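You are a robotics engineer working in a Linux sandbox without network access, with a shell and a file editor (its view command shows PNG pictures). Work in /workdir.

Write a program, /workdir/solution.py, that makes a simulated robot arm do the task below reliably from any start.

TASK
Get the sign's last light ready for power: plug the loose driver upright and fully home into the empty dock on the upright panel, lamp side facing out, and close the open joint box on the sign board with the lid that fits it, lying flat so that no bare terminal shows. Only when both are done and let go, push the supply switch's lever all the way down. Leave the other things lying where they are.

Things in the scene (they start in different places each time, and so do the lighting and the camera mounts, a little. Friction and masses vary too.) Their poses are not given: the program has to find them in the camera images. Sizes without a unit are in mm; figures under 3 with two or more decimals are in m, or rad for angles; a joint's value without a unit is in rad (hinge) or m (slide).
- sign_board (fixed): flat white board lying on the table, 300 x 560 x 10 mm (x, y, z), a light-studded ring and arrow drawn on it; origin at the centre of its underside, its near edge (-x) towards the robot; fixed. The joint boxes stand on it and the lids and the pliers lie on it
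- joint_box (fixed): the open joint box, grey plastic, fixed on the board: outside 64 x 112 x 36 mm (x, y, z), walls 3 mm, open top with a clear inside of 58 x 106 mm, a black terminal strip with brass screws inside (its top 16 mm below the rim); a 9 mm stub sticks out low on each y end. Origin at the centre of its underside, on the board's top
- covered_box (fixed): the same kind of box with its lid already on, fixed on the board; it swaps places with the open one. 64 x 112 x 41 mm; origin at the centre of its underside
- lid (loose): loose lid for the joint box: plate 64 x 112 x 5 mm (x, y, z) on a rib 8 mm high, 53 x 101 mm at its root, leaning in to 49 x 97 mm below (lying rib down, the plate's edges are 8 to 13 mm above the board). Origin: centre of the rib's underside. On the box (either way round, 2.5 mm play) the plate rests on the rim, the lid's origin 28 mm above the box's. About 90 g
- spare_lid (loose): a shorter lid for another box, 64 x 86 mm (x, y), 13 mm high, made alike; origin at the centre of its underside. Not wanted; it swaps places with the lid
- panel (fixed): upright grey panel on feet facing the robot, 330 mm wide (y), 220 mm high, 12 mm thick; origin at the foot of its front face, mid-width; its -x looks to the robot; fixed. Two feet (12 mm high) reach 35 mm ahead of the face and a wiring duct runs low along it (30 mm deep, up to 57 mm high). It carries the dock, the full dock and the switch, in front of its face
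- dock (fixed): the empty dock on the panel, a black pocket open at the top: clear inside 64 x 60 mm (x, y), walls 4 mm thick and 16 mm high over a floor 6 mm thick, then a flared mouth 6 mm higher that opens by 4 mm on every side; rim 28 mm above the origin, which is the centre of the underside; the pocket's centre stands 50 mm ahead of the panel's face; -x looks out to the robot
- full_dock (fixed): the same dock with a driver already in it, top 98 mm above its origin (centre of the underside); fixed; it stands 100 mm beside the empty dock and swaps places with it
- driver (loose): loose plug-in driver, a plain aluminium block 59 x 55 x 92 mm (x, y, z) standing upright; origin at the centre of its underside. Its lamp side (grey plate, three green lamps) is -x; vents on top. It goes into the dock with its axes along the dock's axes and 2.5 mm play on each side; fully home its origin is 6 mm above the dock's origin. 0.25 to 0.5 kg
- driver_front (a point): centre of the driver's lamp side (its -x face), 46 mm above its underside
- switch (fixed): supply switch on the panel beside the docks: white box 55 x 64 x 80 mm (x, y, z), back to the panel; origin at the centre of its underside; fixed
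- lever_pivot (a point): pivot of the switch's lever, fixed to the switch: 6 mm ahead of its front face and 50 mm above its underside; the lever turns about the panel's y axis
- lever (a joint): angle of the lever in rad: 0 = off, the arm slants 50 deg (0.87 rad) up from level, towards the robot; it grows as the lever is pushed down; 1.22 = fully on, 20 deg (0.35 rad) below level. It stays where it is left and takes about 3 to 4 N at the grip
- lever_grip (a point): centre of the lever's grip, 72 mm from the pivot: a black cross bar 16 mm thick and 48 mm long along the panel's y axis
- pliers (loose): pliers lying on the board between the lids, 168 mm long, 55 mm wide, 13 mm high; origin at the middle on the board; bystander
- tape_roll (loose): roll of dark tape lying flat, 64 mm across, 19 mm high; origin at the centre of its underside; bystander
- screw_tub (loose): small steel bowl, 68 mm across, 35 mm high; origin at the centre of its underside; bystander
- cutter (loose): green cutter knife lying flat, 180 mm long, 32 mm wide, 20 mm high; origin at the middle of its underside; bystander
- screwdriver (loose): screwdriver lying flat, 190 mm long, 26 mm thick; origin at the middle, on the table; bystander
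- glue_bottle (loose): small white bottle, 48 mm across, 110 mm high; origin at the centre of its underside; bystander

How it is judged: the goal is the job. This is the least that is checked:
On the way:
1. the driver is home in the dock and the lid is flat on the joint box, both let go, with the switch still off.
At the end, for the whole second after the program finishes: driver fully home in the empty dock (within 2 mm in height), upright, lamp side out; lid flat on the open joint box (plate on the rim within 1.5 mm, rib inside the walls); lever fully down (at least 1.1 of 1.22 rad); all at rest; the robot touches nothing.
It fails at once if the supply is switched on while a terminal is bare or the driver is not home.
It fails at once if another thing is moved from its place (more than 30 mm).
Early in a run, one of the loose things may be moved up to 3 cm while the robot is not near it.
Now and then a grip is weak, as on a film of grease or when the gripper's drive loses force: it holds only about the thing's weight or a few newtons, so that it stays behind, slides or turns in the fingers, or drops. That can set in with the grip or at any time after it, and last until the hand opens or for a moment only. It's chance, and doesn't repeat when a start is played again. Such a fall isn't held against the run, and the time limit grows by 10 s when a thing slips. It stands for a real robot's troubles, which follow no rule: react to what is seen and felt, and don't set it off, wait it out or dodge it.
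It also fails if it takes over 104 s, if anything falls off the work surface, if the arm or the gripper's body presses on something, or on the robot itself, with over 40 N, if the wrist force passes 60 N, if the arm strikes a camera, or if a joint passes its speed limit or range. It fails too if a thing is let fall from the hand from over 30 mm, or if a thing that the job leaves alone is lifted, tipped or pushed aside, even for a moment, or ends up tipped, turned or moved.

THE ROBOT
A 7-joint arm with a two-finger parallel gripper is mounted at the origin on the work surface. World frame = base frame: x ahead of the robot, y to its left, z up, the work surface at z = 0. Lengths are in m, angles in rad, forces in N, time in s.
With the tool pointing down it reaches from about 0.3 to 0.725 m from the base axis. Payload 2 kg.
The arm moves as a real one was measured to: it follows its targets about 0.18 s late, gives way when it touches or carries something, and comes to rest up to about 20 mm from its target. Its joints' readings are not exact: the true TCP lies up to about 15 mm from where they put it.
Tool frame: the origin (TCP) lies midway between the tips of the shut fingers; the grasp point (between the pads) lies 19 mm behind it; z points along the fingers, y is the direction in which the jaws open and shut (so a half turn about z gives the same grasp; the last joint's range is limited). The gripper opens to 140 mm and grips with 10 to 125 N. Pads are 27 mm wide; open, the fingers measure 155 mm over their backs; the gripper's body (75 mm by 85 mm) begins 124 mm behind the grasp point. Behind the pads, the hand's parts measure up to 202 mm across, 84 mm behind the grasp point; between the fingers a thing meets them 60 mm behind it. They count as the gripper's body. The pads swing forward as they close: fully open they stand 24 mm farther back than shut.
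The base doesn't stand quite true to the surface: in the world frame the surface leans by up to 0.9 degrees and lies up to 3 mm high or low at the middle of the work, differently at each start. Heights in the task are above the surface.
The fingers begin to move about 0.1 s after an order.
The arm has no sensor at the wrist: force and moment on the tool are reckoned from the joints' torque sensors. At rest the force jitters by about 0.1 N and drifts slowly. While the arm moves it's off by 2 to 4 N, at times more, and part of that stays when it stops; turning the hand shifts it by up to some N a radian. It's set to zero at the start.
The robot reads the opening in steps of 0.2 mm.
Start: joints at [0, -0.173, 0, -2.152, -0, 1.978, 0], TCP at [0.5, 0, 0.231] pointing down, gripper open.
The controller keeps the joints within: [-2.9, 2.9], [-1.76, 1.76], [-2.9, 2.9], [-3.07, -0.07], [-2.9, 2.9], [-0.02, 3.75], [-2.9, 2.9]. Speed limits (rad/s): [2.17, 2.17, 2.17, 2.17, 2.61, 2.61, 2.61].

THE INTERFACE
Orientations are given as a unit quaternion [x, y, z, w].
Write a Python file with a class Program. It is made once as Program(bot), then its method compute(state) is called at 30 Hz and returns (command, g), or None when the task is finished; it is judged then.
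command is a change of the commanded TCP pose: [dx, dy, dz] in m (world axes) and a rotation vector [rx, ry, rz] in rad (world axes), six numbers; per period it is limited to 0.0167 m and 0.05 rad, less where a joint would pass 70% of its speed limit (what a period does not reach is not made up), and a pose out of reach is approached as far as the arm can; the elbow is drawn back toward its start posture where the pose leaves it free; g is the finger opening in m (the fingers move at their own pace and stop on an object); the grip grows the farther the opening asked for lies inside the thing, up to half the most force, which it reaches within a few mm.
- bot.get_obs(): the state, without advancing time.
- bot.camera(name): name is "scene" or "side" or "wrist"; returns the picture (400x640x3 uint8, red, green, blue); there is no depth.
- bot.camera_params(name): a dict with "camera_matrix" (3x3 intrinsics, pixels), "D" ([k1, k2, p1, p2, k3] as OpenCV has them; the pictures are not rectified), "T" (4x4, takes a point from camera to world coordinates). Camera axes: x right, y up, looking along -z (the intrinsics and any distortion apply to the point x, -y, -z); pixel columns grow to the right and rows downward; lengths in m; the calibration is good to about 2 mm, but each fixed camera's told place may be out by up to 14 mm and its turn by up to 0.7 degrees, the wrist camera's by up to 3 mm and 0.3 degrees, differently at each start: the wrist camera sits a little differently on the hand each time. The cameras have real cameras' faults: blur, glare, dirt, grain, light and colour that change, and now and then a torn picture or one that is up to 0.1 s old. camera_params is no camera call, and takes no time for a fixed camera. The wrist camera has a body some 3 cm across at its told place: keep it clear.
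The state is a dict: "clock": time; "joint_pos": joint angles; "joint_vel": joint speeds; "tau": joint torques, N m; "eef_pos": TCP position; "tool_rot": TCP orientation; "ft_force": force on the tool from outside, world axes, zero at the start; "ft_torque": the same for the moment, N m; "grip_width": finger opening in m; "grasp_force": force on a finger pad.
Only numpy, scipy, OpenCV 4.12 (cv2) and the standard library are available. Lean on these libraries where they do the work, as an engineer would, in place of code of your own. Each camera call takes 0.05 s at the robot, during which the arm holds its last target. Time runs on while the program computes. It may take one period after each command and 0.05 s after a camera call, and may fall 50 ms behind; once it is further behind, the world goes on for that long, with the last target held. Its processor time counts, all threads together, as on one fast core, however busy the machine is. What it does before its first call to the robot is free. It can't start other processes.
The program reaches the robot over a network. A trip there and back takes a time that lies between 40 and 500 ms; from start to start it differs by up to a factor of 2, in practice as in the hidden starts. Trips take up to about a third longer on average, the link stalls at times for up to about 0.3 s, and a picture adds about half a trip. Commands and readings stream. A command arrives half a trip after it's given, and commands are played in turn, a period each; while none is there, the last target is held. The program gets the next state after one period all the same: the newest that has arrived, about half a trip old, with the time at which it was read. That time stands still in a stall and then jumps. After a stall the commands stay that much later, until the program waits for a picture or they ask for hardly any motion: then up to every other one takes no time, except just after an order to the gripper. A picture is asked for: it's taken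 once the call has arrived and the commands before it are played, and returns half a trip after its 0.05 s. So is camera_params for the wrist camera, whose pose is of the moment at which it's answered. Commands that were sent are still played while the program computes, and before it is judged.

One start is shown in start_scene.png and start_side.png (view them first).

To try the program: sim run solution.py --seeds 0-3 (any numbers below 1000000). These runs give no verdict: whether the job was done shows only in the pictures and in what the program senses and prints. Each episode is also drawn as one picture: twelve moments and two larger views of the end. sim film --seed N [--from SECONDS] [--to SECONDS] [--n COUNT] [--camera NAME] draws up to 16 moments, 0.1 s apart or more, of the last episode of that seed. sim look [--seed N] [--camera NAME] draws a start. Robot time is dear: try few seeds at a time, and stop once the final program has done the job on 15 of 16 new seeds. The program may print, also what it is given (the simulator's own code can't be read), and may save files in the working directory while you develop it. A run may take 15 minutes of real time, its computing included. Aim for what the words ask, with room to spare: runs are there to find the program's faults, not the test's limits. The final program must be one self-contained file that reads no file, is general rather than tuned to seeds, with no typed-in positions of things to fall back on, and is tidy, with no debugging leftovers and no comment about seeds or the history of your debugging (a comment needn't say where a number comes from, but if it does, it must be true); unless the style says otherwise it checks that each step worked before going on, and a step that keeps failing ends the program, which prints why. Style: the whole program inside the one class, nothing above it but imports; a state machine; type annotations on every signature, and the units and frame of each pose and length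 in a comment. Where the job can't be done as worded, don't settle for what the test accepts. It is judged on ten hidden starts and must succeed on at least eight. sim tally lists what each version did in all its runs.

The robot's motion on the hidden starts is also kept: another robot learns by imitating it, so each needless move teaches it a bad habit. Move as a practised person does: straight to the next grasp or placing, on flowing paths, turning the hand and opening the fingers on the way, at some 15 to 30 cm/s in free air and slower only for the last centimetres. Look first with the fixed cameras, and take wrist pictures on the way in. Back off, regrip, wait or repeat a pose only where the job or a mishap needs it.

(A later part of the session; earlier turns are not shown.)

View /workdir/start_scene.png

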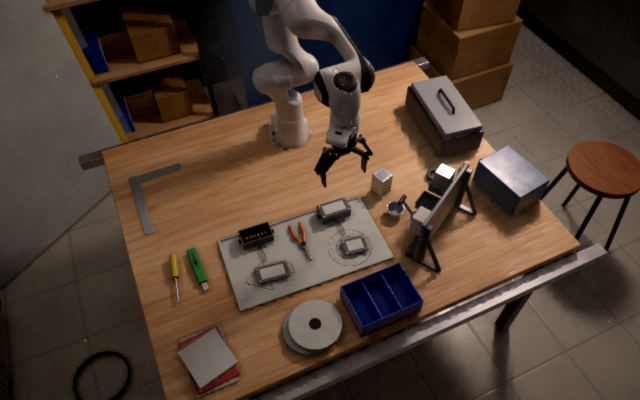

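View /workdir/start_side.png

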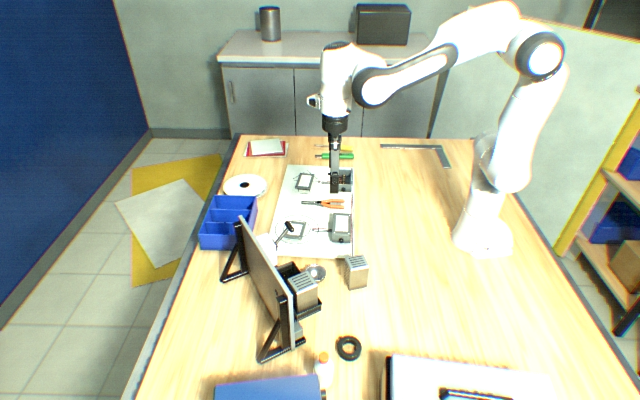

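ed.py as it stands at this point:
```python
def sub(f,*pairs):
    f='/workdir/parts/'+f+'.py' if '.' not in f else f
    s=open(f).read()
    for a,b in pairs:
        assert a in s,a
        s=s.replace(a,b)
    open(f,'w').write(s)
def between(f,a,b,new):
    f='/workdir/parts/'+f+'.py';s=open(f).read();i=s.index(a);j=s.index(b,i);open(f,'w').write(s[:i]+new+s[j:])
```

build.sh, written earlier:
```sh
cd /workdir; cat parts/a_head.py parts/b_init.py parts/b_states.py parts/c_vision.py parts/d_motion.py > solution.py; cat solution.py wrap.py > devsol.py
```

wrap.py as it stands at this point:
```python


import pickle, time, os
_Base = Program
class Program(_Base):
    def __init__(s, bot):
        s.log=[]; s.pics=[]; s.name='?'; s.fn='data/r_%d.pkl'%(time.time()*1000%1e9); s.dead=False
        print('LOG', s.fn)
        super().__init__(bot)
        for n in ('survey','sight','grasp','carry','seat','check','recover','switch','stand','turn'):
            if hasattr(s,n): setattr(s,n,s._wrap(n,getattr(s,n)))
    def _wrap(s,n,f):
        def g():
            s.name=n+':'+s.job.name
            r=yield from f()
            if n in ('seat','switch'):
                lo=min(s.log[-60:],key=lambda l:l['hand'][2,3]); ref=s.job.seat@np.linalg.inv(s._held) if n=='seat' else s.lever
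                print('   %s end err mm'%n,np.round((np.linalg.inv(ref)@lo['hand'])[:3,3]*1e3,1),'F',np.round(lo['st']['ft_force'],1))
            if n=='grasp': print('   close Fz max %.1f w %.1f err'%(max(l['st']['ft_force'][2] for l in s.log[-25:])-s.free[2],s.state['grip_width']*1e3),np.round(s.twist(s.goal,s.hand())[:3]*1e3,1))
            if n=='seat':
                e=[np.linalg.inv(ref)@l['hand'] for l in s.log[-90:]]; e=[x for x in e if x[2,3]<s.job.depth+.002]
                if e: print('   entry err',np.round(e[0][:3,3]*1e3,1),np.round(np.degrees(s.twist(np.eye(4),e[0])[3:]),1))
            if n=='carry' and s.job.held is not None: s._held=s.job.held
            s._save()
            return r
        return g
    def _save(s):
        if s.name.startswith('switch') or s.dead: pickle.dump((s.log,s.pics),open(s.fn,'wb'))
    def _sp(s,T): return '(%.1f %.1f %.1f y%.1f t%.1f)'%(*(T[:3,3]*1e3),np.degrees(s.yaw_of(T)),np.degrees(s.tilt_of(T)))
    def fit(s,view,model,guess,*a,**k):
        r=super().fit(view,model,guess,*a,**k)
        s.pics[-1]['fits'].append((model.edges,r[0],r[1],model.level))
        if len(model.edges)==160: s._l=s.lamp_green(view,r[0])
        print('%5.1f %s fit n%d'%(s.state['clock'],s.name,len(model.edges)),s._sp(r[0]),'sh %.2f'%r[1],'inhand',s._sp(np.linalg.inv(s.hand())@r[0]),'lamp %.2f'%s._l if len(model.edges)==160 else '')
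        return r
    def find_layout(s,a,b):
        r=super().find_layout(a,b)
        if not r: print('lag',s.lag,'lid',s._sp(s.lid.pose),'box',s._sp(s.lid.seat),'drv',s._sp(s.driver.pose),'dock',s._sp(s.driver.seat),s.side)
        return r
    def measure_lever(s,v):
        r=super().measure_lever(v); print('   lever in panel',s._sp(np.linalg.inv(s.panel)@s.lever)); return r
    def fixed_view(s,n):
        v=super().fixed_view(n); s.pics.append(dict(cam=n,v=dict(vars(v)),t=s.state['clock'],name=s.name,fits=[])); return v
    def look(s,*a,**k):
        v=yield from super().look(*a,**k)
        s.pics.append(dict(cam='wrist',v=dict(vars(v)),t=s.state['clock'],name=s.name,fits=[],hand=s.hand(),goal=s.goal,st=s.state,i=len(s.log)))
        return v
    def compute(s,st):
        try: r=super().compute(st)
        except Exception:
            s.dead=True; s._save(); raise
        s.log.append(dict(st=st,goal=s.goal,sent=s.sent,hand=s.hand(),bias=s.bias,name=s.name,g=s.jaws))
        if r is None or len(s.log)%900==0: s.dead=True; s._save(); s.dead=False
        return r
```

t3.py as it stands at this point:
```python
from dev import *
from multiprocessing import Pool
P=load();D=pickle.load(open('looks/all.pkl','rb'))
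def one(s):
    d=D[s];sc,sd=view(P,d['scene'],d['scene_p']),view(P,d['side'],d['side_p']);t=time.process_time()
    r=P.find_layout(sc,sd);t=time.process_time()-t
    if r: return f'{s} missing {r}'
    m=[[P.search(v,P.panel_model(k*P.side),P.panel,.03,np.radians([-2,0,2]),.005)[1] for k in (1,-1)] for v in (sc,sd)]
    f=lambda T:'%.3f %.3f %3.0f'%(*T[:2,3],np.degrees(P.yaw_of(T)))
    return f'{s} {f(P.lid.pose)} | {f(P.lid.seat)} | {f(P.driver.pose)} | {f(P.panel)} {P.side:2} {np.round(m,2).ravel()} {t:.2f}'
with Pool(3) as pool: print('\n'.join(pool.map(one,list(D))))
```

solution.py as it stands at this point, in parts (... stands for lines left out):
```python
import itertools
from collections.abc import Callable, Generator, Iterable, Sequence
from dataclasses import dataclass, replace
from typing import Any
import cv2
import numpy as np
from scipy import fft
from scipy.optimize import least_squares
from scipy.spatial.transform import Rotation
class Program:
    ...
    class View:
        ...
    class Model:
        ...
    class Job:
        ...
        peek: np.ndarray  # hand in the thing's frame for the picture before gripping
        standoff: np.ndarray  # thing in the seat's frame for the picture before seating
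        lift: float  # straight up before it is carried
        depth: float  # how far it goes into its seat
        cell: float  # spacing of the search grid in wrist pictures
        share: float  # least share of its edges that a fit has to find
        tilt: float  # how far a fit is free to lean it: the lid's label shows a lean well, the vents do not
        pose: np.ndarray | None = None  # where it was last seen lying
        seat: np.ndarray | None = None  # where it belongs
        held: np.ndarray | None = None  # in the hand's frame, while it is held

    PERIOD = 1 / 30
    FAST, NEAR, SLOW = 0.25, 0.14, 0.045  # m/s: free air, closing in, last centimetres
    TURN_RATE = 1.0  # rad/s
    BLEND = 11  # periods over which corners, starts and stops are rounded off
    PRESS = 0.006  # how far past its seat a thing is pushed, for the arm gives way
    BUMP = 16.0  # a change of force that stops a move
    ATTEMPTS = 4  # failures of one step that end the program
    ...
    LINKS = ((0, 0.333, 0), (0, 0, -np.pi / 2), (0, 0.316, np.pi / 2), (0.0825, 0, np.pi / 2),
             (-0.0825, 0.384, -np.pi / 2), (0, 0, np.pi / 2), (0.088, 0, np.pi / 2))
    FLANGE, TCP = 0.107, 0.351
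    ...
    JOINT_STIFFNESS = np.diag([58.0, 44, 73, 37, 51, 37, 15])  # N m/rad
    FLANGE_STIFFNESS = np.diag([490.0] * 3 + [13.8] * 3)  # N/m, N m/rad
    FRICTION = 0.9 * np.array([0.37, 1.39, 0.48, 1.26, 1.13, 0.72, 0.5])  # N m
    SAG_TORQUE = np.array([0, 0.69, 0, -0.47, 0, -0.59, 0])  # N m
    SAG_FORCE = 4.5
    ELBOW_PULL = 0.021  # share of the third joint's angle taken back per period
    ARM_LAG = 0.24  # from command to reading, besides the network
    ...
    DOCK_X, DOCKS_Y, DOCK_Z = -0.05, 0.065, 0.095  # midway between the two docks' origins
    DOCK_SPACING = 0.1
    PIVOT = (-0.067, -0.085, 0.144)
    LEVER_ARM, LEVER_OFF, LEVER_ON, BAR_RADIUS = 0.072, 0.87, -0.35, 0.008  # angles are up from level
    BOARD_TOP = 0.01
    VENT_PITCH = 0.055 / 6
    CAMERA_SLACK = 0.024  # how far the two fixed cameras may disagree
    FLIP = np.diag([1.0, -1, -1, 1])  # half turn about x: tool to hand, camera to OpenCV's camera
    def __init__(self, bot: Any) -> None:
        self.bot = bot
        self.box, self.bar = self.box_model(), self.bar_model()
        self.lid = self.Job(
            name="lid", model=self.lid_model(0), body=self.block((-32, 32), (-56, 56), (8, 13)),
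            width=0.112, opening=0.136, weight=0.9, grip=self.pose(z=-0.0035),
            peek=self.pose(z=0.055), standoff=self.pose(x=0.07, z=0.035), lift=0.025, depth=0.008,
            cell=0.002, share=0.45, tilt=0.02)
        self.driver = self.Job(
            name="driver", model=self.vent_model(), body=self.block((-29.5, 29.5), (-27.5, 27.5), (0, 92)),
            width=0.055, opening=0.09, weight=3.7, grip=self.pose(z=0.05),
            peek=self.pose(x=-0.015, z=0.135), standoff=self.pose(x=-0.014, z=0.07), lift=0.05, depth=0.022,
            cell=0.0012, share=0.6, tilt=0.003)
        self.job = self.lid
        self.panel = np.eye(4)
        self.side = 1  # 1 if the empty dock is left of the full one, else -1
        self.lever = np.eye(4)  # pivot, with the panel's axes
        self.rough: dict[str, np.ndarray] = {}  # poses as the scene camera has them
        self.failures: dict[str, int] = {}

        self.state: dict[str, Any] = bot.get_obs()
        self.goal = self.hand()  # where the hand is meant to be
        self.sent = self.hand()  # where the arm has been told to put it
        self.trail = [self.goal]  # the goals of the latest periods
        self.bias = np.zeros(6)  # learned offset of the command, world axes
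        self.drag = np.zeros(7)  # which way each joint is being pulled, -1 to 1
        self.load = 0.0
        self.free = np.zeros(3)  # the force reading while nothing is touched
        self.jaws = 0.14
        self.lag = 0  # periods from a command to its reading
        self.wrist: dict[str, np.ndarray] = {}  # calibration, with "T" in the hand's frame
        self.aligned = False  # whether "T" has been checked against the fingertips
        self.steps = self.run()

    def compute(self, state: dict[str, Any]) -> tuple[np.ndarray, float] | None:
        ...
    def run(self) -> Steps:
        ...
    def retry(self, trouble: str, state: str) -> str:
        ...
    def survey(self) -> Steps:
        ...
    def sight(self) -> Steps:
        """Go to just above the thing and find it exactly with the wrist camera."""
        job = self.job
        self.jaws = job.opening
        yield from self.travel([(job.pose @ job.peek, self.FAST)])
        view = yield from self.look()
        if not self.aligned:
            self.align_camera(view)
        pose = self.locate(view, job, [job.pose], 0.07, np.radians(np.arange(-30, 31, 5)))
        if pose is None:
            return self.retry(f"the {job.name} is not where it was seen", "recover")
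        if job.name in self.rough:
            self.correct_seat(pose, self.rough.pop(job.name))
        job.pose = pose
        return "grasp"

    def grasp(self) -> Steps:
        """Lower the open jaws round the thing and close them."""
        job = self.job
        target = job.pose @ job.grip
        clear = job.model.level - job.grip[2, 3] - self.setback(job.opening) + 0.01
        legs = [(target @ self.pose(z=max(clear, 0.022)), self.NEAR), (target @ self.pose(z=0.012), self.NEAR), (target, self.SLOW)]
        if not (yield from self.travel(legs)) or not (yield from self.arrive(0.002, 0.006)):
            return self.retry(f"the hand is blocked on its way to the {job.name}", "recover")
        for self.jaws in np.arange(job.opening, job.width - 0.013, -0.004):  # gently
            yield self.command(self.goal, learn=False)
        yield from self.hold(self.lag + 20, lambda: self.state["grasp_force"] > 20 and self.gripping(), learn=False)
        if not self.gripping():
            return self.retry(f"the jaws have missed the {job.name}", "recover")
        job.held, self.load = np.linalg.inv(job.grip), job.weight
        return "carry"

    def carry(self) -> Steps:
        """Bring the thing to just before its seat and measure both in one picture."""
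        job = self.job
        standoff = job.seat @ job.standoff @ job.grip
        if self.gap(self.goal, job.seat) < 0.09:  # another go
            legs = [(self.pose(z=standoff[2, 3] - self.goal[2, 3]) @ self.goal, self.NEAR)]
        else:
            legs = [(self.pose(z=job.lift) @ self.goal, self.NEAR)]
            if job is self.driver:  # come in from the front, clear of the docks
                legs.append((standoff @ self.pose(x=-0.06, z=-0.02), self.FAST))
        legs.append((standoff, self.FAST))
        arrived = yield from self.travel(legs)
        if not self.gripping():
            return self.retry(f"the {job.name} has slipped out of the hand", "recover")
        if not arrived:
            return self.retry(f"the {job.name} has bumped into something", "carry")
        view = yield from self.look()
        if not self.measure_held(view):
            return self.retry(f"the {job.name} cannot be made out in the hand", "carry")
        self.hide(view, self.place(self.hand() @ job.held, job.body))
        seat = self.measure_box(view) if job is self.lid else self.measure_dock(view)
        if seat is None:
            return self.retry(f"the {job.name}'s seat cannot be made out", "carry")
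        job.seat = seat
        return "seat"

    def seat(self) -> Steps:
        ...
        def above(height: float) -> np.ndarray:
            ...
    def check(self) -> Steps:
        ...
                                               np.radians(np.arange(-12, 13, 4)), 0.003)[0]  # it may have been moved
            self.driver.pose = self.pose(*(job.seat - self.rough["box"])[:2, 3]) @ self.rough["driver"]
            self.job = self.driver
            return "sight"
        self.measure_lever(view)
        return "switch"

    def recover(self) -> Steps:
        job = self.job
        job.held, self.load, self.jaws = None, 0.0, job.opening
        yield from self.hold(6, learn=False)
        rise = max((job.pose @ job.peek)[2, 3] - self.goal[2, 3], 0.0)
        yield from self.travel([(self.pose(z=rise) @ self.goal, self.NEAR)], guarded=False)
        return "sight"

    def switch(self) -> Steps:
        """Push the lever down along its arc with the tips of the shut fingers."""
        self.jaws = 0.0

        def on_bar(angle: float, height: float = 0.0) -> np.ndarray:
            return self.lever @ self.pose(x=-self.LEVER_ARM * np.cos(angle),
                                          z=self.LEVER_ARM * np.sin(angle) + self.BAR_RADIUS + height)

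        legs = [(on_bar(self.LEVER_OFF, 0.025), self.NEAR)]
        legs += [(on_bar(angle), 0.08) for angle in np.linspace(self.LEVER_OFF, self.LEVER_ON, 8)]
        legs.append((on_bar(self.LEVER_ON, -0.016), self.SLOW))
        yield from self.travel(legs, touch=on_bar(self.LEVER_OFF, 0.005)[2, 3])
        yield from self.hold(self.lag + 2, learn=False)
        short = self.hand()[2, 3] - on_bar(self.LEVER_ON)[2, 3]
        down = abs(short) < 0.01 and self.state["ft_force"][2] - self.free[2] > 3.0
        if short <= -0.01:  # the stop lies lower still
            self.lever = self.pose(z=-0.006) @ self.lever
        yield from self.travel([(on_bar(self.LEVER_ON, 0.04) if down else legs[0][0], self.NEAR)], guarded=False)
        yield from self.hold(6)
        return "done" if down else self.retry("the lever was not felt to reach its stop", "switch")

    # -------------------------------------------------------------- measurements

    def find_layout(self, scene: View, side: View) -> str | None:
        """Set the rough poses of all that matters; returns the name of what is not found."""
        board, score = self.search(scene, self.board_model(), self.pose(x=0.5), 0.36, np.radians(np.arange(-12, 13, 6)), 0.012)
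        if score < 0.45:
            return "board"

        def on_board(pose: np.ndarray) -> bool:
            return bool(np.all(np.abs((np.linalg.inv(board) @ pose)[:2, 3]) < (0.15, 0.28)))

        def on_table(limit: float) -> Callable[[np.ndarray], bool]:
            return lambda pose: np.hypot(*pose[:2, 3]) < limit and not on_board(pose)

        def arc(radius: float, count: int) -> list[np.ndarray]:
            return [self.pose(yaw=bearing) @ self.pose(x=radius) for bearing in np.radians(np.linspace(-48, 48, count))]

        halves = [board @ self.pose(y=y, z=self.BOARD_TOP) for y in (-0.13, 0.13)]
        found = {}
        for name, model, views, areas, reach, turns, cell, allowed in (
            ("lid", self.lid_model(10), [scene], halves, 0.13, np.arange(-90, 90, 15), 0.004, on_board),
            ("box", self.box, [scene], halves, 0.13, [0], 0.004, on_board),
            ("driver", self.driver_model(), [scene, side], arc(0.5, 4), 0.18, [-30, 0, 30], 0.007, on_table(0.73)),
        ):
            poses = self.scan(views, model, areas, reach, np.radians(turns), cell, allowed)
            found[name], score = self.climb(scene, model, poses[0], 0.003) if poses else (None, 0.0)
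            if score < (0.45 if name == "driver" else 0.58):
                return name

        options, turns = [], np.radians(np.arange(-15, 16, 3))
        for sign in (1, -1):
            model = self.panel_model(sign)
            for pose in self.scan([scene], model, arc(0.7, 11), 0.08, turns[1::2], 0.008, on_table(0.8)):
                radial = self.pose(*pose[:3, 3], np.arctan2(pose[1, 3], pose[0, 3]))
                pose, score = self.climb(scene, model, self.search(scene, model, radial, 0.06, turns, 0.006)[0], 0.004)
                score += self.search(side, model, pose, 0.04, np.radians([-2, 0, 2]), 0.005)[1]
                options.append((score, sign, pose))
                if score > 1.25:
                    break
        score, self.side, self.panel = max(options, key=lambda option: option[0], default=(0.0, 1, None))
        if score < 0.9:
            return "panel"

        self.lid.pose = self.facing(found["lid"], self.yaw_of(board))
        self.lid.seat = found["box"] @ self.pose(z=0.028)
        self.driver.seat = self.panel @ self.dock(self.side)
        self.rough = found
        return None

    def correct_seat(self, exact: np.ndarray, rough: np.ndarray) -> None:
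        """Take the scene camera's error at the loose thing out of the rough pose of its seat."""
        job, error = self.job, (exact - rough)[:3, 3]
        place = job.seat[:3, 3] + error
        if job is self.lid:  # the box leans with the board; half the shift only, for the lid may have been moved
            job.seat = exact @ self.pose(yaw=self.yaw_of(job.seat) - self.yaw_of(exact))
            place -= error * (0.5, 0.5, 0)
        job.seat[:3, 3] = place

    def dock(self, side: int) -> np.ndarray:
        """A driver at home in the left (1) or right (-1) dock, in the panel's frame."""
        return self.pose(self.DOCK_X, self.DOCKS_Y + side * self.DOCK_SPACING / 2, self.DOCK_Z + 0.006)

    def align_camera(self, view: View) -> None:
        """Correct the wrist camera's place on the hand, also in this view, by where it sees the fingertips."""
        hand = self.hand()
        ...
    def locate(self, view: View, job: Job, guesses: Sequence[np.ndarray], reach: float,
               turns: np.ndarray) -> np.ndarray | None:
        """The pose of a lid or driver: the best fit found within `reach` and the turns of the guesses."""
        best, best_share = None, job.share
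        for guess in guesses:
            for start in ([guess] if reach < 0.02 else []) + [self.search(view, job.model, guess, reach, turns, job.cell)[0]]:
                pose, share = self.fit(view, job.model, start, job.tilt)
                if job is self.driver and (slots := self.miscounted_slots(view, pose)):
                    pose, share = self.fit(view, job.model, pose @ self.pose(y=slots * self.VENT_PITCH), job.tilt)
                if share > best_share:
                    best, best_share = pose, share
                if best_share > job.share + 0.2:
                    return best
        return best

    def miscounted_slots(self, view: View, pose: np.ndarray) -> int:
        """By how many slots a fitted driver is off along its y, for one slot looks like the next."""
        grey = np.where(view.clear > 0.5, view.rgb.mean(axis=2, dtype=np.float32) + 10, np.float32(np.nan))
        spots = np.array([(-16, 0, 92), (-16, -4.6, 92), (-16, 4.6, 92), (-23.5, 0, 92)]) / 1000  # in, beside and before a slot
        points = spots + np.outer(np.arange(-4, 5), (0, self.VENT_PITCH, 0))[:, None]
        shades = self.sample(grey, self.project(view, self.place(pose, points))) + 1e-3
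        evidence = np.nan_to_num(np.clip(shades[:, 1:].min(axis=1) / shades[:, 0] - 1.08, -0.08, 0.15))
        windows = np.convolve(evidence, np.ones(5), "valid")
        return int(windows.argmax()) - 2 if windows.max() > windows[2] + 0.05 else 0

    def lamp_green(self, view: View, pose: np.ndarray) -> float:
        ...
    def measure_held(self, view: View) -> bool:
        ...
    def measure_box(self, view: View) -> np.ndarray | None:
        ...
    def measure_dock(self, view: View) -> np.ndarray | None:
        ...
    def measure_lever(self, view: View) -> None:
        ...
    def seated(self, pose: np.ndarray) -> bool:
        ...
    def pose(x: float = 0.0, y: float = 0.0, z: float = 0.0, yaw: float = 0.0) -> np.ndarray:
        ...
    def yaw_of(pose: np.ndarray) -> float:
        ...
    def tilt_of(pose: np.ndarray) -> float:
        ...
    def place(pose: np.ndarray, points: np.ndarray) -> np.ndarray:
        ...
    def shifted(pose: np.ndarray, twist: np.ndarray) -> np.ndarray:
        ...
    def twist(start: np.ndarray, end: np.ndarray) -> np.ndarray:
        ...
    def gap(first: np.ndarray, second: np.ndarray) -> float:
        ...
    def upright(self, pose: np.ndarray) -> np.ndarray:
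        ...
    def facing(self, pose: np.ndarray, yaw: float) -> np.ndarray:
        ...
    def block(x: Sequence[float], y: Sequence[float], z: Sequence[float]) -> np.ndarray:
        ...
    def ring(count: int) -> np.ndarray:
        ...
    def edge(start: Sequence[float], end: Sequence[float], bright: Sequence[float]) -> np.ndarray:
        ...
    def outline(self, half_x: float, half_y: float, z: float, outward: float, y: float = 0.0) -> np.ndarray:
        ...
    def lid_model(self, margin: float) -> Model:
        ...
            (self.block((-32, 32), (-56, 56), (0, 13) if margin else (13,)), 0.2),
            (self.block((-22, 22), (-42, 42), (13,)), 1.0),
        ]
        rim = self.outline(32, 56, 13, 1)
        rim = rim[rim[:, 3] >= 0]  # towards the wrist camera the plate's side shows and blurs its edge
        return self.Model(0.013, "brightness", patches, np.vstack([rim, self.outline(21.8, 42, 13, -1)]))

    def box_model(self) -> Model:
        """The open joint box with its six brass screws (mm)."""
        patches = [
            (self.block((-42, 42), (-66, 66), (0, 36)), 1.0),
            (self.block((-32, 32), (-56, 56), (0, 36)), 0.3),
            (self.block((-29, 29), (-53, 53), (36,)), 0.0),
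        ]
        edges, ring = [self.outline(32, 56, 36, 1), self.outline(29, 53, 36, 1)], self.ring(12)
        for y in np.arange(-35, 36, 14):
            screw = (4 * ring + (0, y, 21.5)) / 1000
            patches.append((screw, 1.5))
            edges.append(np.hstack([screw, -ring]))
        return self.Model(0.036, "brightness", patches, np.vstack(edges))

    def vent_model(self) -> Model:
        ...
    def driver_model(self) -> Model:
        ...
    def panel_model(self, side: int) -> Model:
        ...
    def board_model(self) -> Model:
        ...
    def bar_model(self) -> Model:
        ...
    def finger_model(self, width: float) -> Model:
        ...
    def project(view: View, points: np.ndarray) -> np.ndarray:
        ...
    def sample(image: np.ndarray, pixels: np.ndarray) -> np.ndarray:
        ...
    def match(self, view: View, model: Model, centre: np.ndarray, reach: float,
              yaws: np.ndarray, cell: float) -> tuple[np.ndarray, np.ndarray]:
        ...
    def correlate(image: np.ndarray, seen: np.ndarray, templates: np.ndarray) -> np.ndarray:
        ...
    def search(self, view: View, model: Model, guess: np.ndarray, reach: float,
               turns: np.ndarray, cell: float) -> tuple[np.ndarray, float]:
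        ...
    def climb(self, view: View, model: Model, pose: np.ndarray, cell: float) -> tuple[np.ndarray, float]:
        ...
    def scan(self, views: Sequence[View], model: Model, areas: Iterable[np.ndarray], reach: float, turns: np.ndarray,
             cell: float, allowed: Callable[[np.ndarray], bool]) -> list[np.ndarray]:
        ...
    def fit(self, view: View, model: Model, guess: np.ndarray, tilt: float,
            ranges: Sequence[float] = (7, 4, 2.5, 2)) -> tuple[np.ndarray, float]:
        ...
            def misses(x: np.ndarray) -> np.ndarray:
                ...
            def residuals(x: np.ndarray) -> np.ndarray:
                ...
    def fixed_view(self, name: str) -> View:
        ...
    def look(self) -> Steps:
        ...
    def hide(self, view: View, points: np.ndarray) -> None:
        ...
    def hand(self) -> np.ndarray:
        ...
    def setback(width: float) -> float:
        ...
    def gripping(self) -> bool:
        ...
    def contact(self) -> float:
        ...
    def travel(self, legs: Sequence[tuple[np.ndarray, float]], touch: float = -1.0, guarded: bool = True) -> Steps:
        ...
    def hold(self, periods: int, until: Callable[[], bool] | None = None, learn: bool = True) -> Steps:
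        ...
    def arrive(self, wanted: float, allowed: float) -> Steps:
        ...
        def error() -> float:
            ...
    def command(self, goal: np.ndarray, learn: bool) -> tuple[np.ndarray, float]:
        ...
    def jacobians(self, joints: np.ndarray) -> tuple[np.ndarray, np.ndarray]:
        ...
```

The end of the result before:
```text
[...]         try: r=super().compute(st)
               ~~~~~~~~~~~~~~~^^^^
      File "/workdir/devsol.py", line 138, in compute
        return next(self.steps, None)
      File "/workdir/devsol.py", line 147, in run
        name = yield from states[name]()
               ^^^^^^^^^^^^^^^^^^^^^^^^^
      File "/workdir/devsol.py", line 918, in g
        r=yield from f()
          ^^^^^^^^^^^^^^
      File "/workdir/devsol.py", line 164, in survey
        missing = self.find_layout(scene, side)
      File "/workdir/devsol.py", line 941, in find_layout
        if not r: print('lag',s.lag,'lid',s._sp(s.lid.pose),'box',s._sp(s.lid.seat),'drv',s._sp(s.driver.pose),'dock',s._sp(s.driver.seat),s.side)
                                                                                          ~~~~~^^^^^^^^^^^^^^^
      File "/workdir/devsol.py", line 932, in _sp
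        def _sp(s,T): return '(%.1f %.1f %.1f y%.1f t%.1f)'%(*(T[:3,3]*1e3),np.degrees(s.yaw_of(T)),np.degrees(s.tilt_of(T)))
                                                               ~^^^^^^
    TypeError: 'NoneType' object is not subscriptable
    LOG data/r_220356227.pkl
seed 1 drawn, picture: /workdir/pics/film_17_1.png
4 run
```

```bash
cd /workdir; rm -f data/r_22035*; python3 - <<'E'
from ed import *
sub('wrap.py',("s._sp(s.driver.pose)","s._sp(s.rough['driver'])"))
sub('t3.py',("P.driver.pose","P.rough['driver']"))
sub('c_vision',("def box_model(self)","def box_model(self, close: bool)"),('with its six brass screws (mm)','with its six brass screws, which only show well from `close` (mm)'),("            patches.append((screw, 1.5))\n","            patches += [(screw, 1.5)] if close else []\n"))
sub('b_init',("self.box_model()","self.box_model(close=True)"))
sub('b_states',('("box", self.box,','("box", self.box_model(close=False),'),
("turns: np.ndarray) -> np.ndarray | None:","turns: np.ndarray, strictness: float = 0.0) -> np.ndarray | None:"),("best, best_share = None, job.share","best, best_share = None, job.share + strictness"))
between('b_states',"    def recover(","    def switch(",'''    def recover(self) -> Steps:
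        """Open the jaws, rise, and look round for a thing that was missed, lost or badly placed."""
        job = self.job
        job.held, self.load, self.jaws = None, 0.0, job.opening
        yield from self.hold(6, learn=False)
        height = max((job.pose @ job.peek)[2, 3] + 0.02, self.goal[2, 3])
        vantage = self.pose(*job.pose[:2, 3], height, self.yaw_of(self.goal))
        yield from self.travel([(self.pose(z=height - self.goal[2, 3]) @ self.goal, self.NEAR), (vantage, self.FAST)], guarded=False)
        job.pose = self.find_again((yield from self.look()))
        if job.pose is None:
            job.pose = self.scan_for(job, [self.fixed_view("scene"), self.fixed_view("side")])
        if job.pose is None:
            print(f"The {job.name} is nowhere to be seen lying the right way up.")
            return "failed"
        if self.seated(job.pose):
            return "check"
        in_panel = np.linalg.inv(self.panel) @ job.pose
        if in_panel[0, 3] > -0.13 and abs(in_panel[1, 3]) < 0.2 and in_panel[2, 3] < self.DOCK_Z:
            print(f"The {job.name} lies under the docks, out of the hand's reach.")
            return "failed"
        return "sight"

''')
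sub('b_states',("    def miscounted_slots(",'''    def find_again(self, view: View) -> np.ndarray | None:
        """The pose of a stray thing: askew on its seat, or lying below the hand."""
        job, hand = self.job, self.hand()
        if self.gap(hand, job.seat) < 0.08:
            perch = job.seat @ self.pose(z=job.depth / 2)
            leans = [self.shifted(perch, np.append(np.zeros(3), perch[:3, :3] @ lean))
                     for lean in ((0, 0.14, 0), (0, -0.14, 0), (0.08, 0, 0), (-0.08, 0, 0))]
            pose = self.locate(view, job, [job.seat, perch @ self.pose(z=job.depth / 2), *leans], 0.04,
                               np.radians(np.arange(-20, 21, 5)), 0.11)
            if pose is not None:
                return pose
        ground = self.pose(*hand[:2, 3], job.ground, self.yaw_of(hand))
        pose = self.locate(view, job, [ground], 0.11, np.radians(np.arange(-90, 90, 6)), 0.11)
        if pose is None or pose[2, 3] > job.ground + 0.018:  # higher up it is the other box or the other driver
            return None
        return self.facing(pose, np.arctan2(pose[1, 3], pose[0, 3]) if job is self.driver else 0.0)

    def miscounted_slots('''))
between('b_states',"    def find_layout(","    def correct_seat(",'''    def find_layout(self, scene: View, side: View) -> str | None:
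        """Set the rough poses of all that matters; returns the name of what is not found."""
        self.board, score = self.search(scene, self.board_model(), self.pose(x=0.5), 0.36, np.radians(np.arange(-12, 13, 6)), 0.012)
        if score < 0.45:
            return "board"
        self.rough = {"lid": self.scan_for(self.lid, [scene]), "driver": self.scan_for(self.driver, [scene, side]),
                      "box": self.scan_board(scene, self.box_model(close=False), np.zeros(1)), "panel": self.scan_panel(scene, side)}
        for name, pose in self.rough.items():
            if pose is None:
                return name
        self.panel = self.rough["panel"]
        self.lid.pose, self.lid.seat = self.rough["lid"], self.rough["box"] @ self.pose(z=0.028)
        self.driver.seat = self.panel @ self.dock(self.side)
        return None

    def scan_for(self, job: Job, views: Sequence[View]) -> np.ndarray | None:
        """The rough pose of the lid on the board or the driver on the table; the first view is the scene camera's."""
        if job is self.lid:
            return self.scan_board(views[0], self.lid_model(margin=10), np.radians(np.arange(-90, 90, 15)))
        model = self.driver_model()
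        poses = self.scan(views, model, self.arc(0.5, 4), 0.18, np.radians([-30, 0, 30]), 0.007, lambda pose: self.on_table(pose, 0.73))
        pose, score = self.climb(views[0], model, poses[0], 0.003) if poses else (None, 0.0)
        return pose if score > 0.45 else None

    def scan_board(self, scene: View, model: Model, turns: np.ndarray) -> np.ndarray | None:
        """The rough pose of a thing on the board."""
        halves = [self.board @ self.pose(y=y, z=self.BOARD_TOP) for y in (-0.13, 0.13)]
        poses = self.scan([scene], model, halves, 0.13, turns, 0.004, self.on_board)
        pose, score = self.climb(scene, model, poses[0], 0.003) if poses else (None, 0.0)
        return pose if score > 0.58 else None

    def scan_panel(self, scene: View, side: View) -> np.ndarray | None:
        """The rough pose of the panel; also settles which dock is empty."""
        options, turns = [], np.radians(np.arange(-15, 16, 3))
        for sign in (1, -1):
            model = self.panel_model(sign)
            for pose in self.scan([scene], model, self.arc(0.7, 11), 0.08, turns[1::2], 0.008, lambda pose: self.on_table(pose, 0.8)):
                radial = self.pose(*pose[:3, 3], np.arctan2(pose[1, 3], pose[0, 3]))
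                pose, score = self.climb(scene, model, self.search(scene, model, radial, 0.06, turns, 0.006)[0], 0.004)
                score += self.search(side, model, pose, 0.04, np.radians([-2, 0, 2]), 0.005)[1]
                options.append((score, sign, pose))
                if score > 1.05:
                    break
        score, self.side, pose = max(options, key=lambda option: option[0], default=(0.0, 1, None))
        return pose if score > 0.9 else None

    def arc(self, radius: float, count: int) -> list[np.ndarray]:
        """Poses on an arc in front of the robot, with their x axes pointing away from the base."""
        return [self.pose(yaw=bearing) @ self.pose(x=radius) for bearing in np.radians(np.linspace(-48, 48, count))]

    def on_board(self, pose: np.ndarray) -> bool:
        return bool(np.all(np.abs((np.linalg.inv(self.board) @ pose)[:2, 3]) < (0.15, 0.28)))

    def on_table(self, pose: np.ndarray, radius: float) -> bool:
        """Whether a pose is off the board and within a radius of the base."""
        return bool(np.hypot(*pose[:2, 3]) < radius) and not self.on_board(pose)

''')
sub('b_init',("        self.panel = np.eye(4)\n","        self.board, self.panel = np.eye(4), np.eye(4)\n"),
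("        pose: np.ndarray | None","        ground: float  # world height of what it lies on\n        pose: np.ndarray | None"),("tilt=0.02)","tilt=0.02, ground=self.BOARD_TOP)"),("tilt=0.003)","tilt=0.003, ground=0.0)"))
sub('b_states',("            self.correct_seat(pose, self.rough.pop(job.name))\n","            job.ground = pose[2, 3]\n            self.correct_seat(pose, self.rough.pop(job.name))\n"),
('''        if not self.gripping():
            return self.retry(f"the {job.name} has slipped out of the hand", "recover")''','''        if not self.gripping():
            job.pose = self.pose(*self.hand()[:2, 3], job.ground)
            return self.retry(f"the {job.name} has slipped out of the hand", "recover")'''),
('''        if not self.measure_held(view):
            return self.retry(f"the {job.name} cannot be made out in the hand", "carry")
''','''        unseen = f"the {job.name} cannot be made out in the hand"
        if not self.measure_held(view) and unseen not in self.failures:  # after a second look, trust the grasp
            return self.retry(unseen, "carry")
'''),
('''            return self.retry(f"the {job.name}'s seat cannot be made out", "carry")''','''            job.standoff = self.pose(z=0.025) @ job.standoff  # the hand hides less from higher up
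            return self.retry(f"the {job.name}'s seat cannot be made out", "carry")'''),
('''        job.pose = self.find_again((yield from self.look()))
''','''        job.pose = self.find_again((yield from self.look()))
'''),
("        job.seat[:3, 3] = place\n","        job.seat[:3, 3] = place\n        if job is self.driver:\n            self.panel = job.seat @ np.linalg.inv(self.dock(self.side))\n"))
E
sh build.sh; OMP_NUM_THREADS=1 python3 t3.py | awk -F'|' '{print substr($1,1,16),substr($2,1,13),substr($3,1,13),$4}' | sed 's/\[.*\]//' | paste - -;  OMP_NUM_THREADS=1 python3 reg2.py | grep -E "<<<|NONE|Err"
```

```text
100 0.636 -0.021  0.488 -0.022  0.436 0.288   0.701 0.302  26  1  0.83	101 0.615 -0.315  0.479 -0.334  0.432 0.222   0.697 0.306  32  1  0.83
102 0.604 -0.026  0.460 -0.330  0.408 0.208   0.693 0.289  29 -1  0.62	103 0.595 -0.015  0.456 -0.042  0.414 0.205   0.685 0.293  23 -1  0.72
104 0.624 -0.346  0.472 -0.018  0.425 0.295   0.693 0.295  29 -1  0.73	105 0.620 -0.014  0.468 -0.322  0.436 0.288   0.685 0.302  27  1  0.43
106 0.619 -0.042  0.473 -0.047  0.440 0.204   0.669 0.302  31  1  0.33	107 0.616 -0.323  0.465 -0.330  0.422 0.246   0.701 0.306  26  1  0.45
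108 0.612 -0.307  0.464 -0.322  0.409 0.253   0.693 0.301  28  1  0.75	109 0.608 -0.314  0.468 -0.022  0.419 0.263   0.681 0.297  30 -1  0.64
110 0.628 -0.022  0.464 -0.027  0.447 0.211   0.687 0.301  29  1  0.46	111 0.611 -0.346  0.456 -0.042  0.429 0.288   0.701 0.294  26 -1  0.33
112 0.609 -0.306  0.453 -0.015  0.454 0.302   0.679 0.297  28 -1  0.44	113 0.616 -0.046  0.447 -0.337  0.415 0.242   0.681 0.301  29  1  0.56
114 0.616 -0.350  0.464 -0.038  0.409 0.267   0.685 0.300  25  1  0.48	115 0.627 -0.006  0.465 -0.330  0.415 0.229   0.683 0.291  24 -1  0.34
116 0.628 -0.345  0.456 -0.322  0.416 0.243   0.677 0.298  28  1  0.48	117 0.631 -0.323  0.460 -0.338  0.412 0.284   0.685 0.291  23 -1  0.35
118 0.619 -0.326  0.464 -0.310  0.449 0.257   0.685 0.302  24 -1  0.37	119 0.624 -0.035  0.480 -0.026  0.415 0.225   0.697 0.302  33  1  0.32
120 0.620 -0.342  0.468 -0.039  0.443 0.257   0.693 0.302  30  1  0.44	121 0.616 -0.322  0.460 -0.341  0.446 0.303   0.693 0.299  24 -1  0.39
122 0.628 -0.054  0.476 -0.034  0.422 0.218   0.693 0.297  23 -1  0.39	123 0.608 -0.337  0.464 -0.337  0.418 0.275   0.673 0.298  32  1  0.39
124 0.624 -0.035  0.467 -0.018  0.450 0.211   0.687 0.295  29 -1  0.41	125 0.616 -0.022  0.460 -0.330  0.415 0.239   0.677 0.305  30 -1  0.33
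126 0.616 -0.338  0.440 -0.030  0.416 0.246   0.693 0.294  31  1  0.42	127 0.596 -0.042  0.437 -0.042  0.433 0.211   0.689 0.301  29  1  0.37
128 0.612 -0.038  0.460 -0.030  0.457 0.187   0.683 0.298  26  1  0.41	129 0.604 -0.046  0.471 -0.342  0.416 0.257   0.697 0.289  29 -1  0.34
130 0.607 -0.322  0.465 -0.039  0.412 0.225   0.685 0.289  29  1  0.41	131 0.616 -0.030  0.461 -0.018  0.433 0.253   0.685 0.306  30  1  0.40
132 0.628 -0.318  0.456 -0.022  0.443 0.229   0.689 0.300  26  1  0.40	133 0.620 -0.046  0.475 -0.330  0.415 0.267   0.695 0.292  31  1  0.40
134 0.623 -0.042  0.464 -0.030  0.411 0.271   0.691 0.307  30  1  0.40	135 0.612 -0.042  0.451 -0.045  0.454 0.274   0.689 0.308  27  1  0.40
136 0.608 -0.034  0.448 -0.337  0.423 0.298   0.687 0.303  29  1  0.40	137 0.624 -0.355  0.464 -0.038  0.447 0.302   0.685 0.292  32 -1  0.41
138 0.623 -0.322  0.464 -0.326  0.450 0.295   0.705 0.302  26  1  0.39	139 0.620 -0.350  0.457 -0.318  0.422 0.221   0.697 0.306  32  1  0.41
140 0.612 -0.330  0.469 -0.022  0.437 0.232   0.685 0.297  29 -1  0.49	141 0.616 0.002   0.461 -0.313  0.418 0.211   0.689 0.294  26 -1  0.42
142 0.616 -0.330  0.445 -0.039  0.443 0.222   0.689 0.306  31 -1  0.39	143 0.612 -0.019  0.460 -0.326  0.407 0.180   0.687 0.307  28 -1  0.39
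144 0.619 -0.034  0.457 -0.341  0.447 0.274   0.687 0.303  30 -1  0.40	145 0.616 -0.030  0.453 -0.329  0.419 0.246   0.697 0.308  29  1  0.40
146 0.631 -0.035  0.460 -0.334  0.428 0.229   0.687 0.292  33  1  0.41	147 0.612 -0.350  0.472 -0.026  0.451 0.305   0.683 0.300  31 -1  0.39
  held:driver 5/5 [ -1.   -1.5 -48.4  25.5  -0.4  -0.5] dev [0.2 9.1 0.9 0.1] sh 0.26 <<<<
  held:lid 4/5 [-1.9 -0.9  2.2 -1.9  4.4 -0.3] dev [0.1 0.1 0.1 0.1] sh 0.00 <<<<
```

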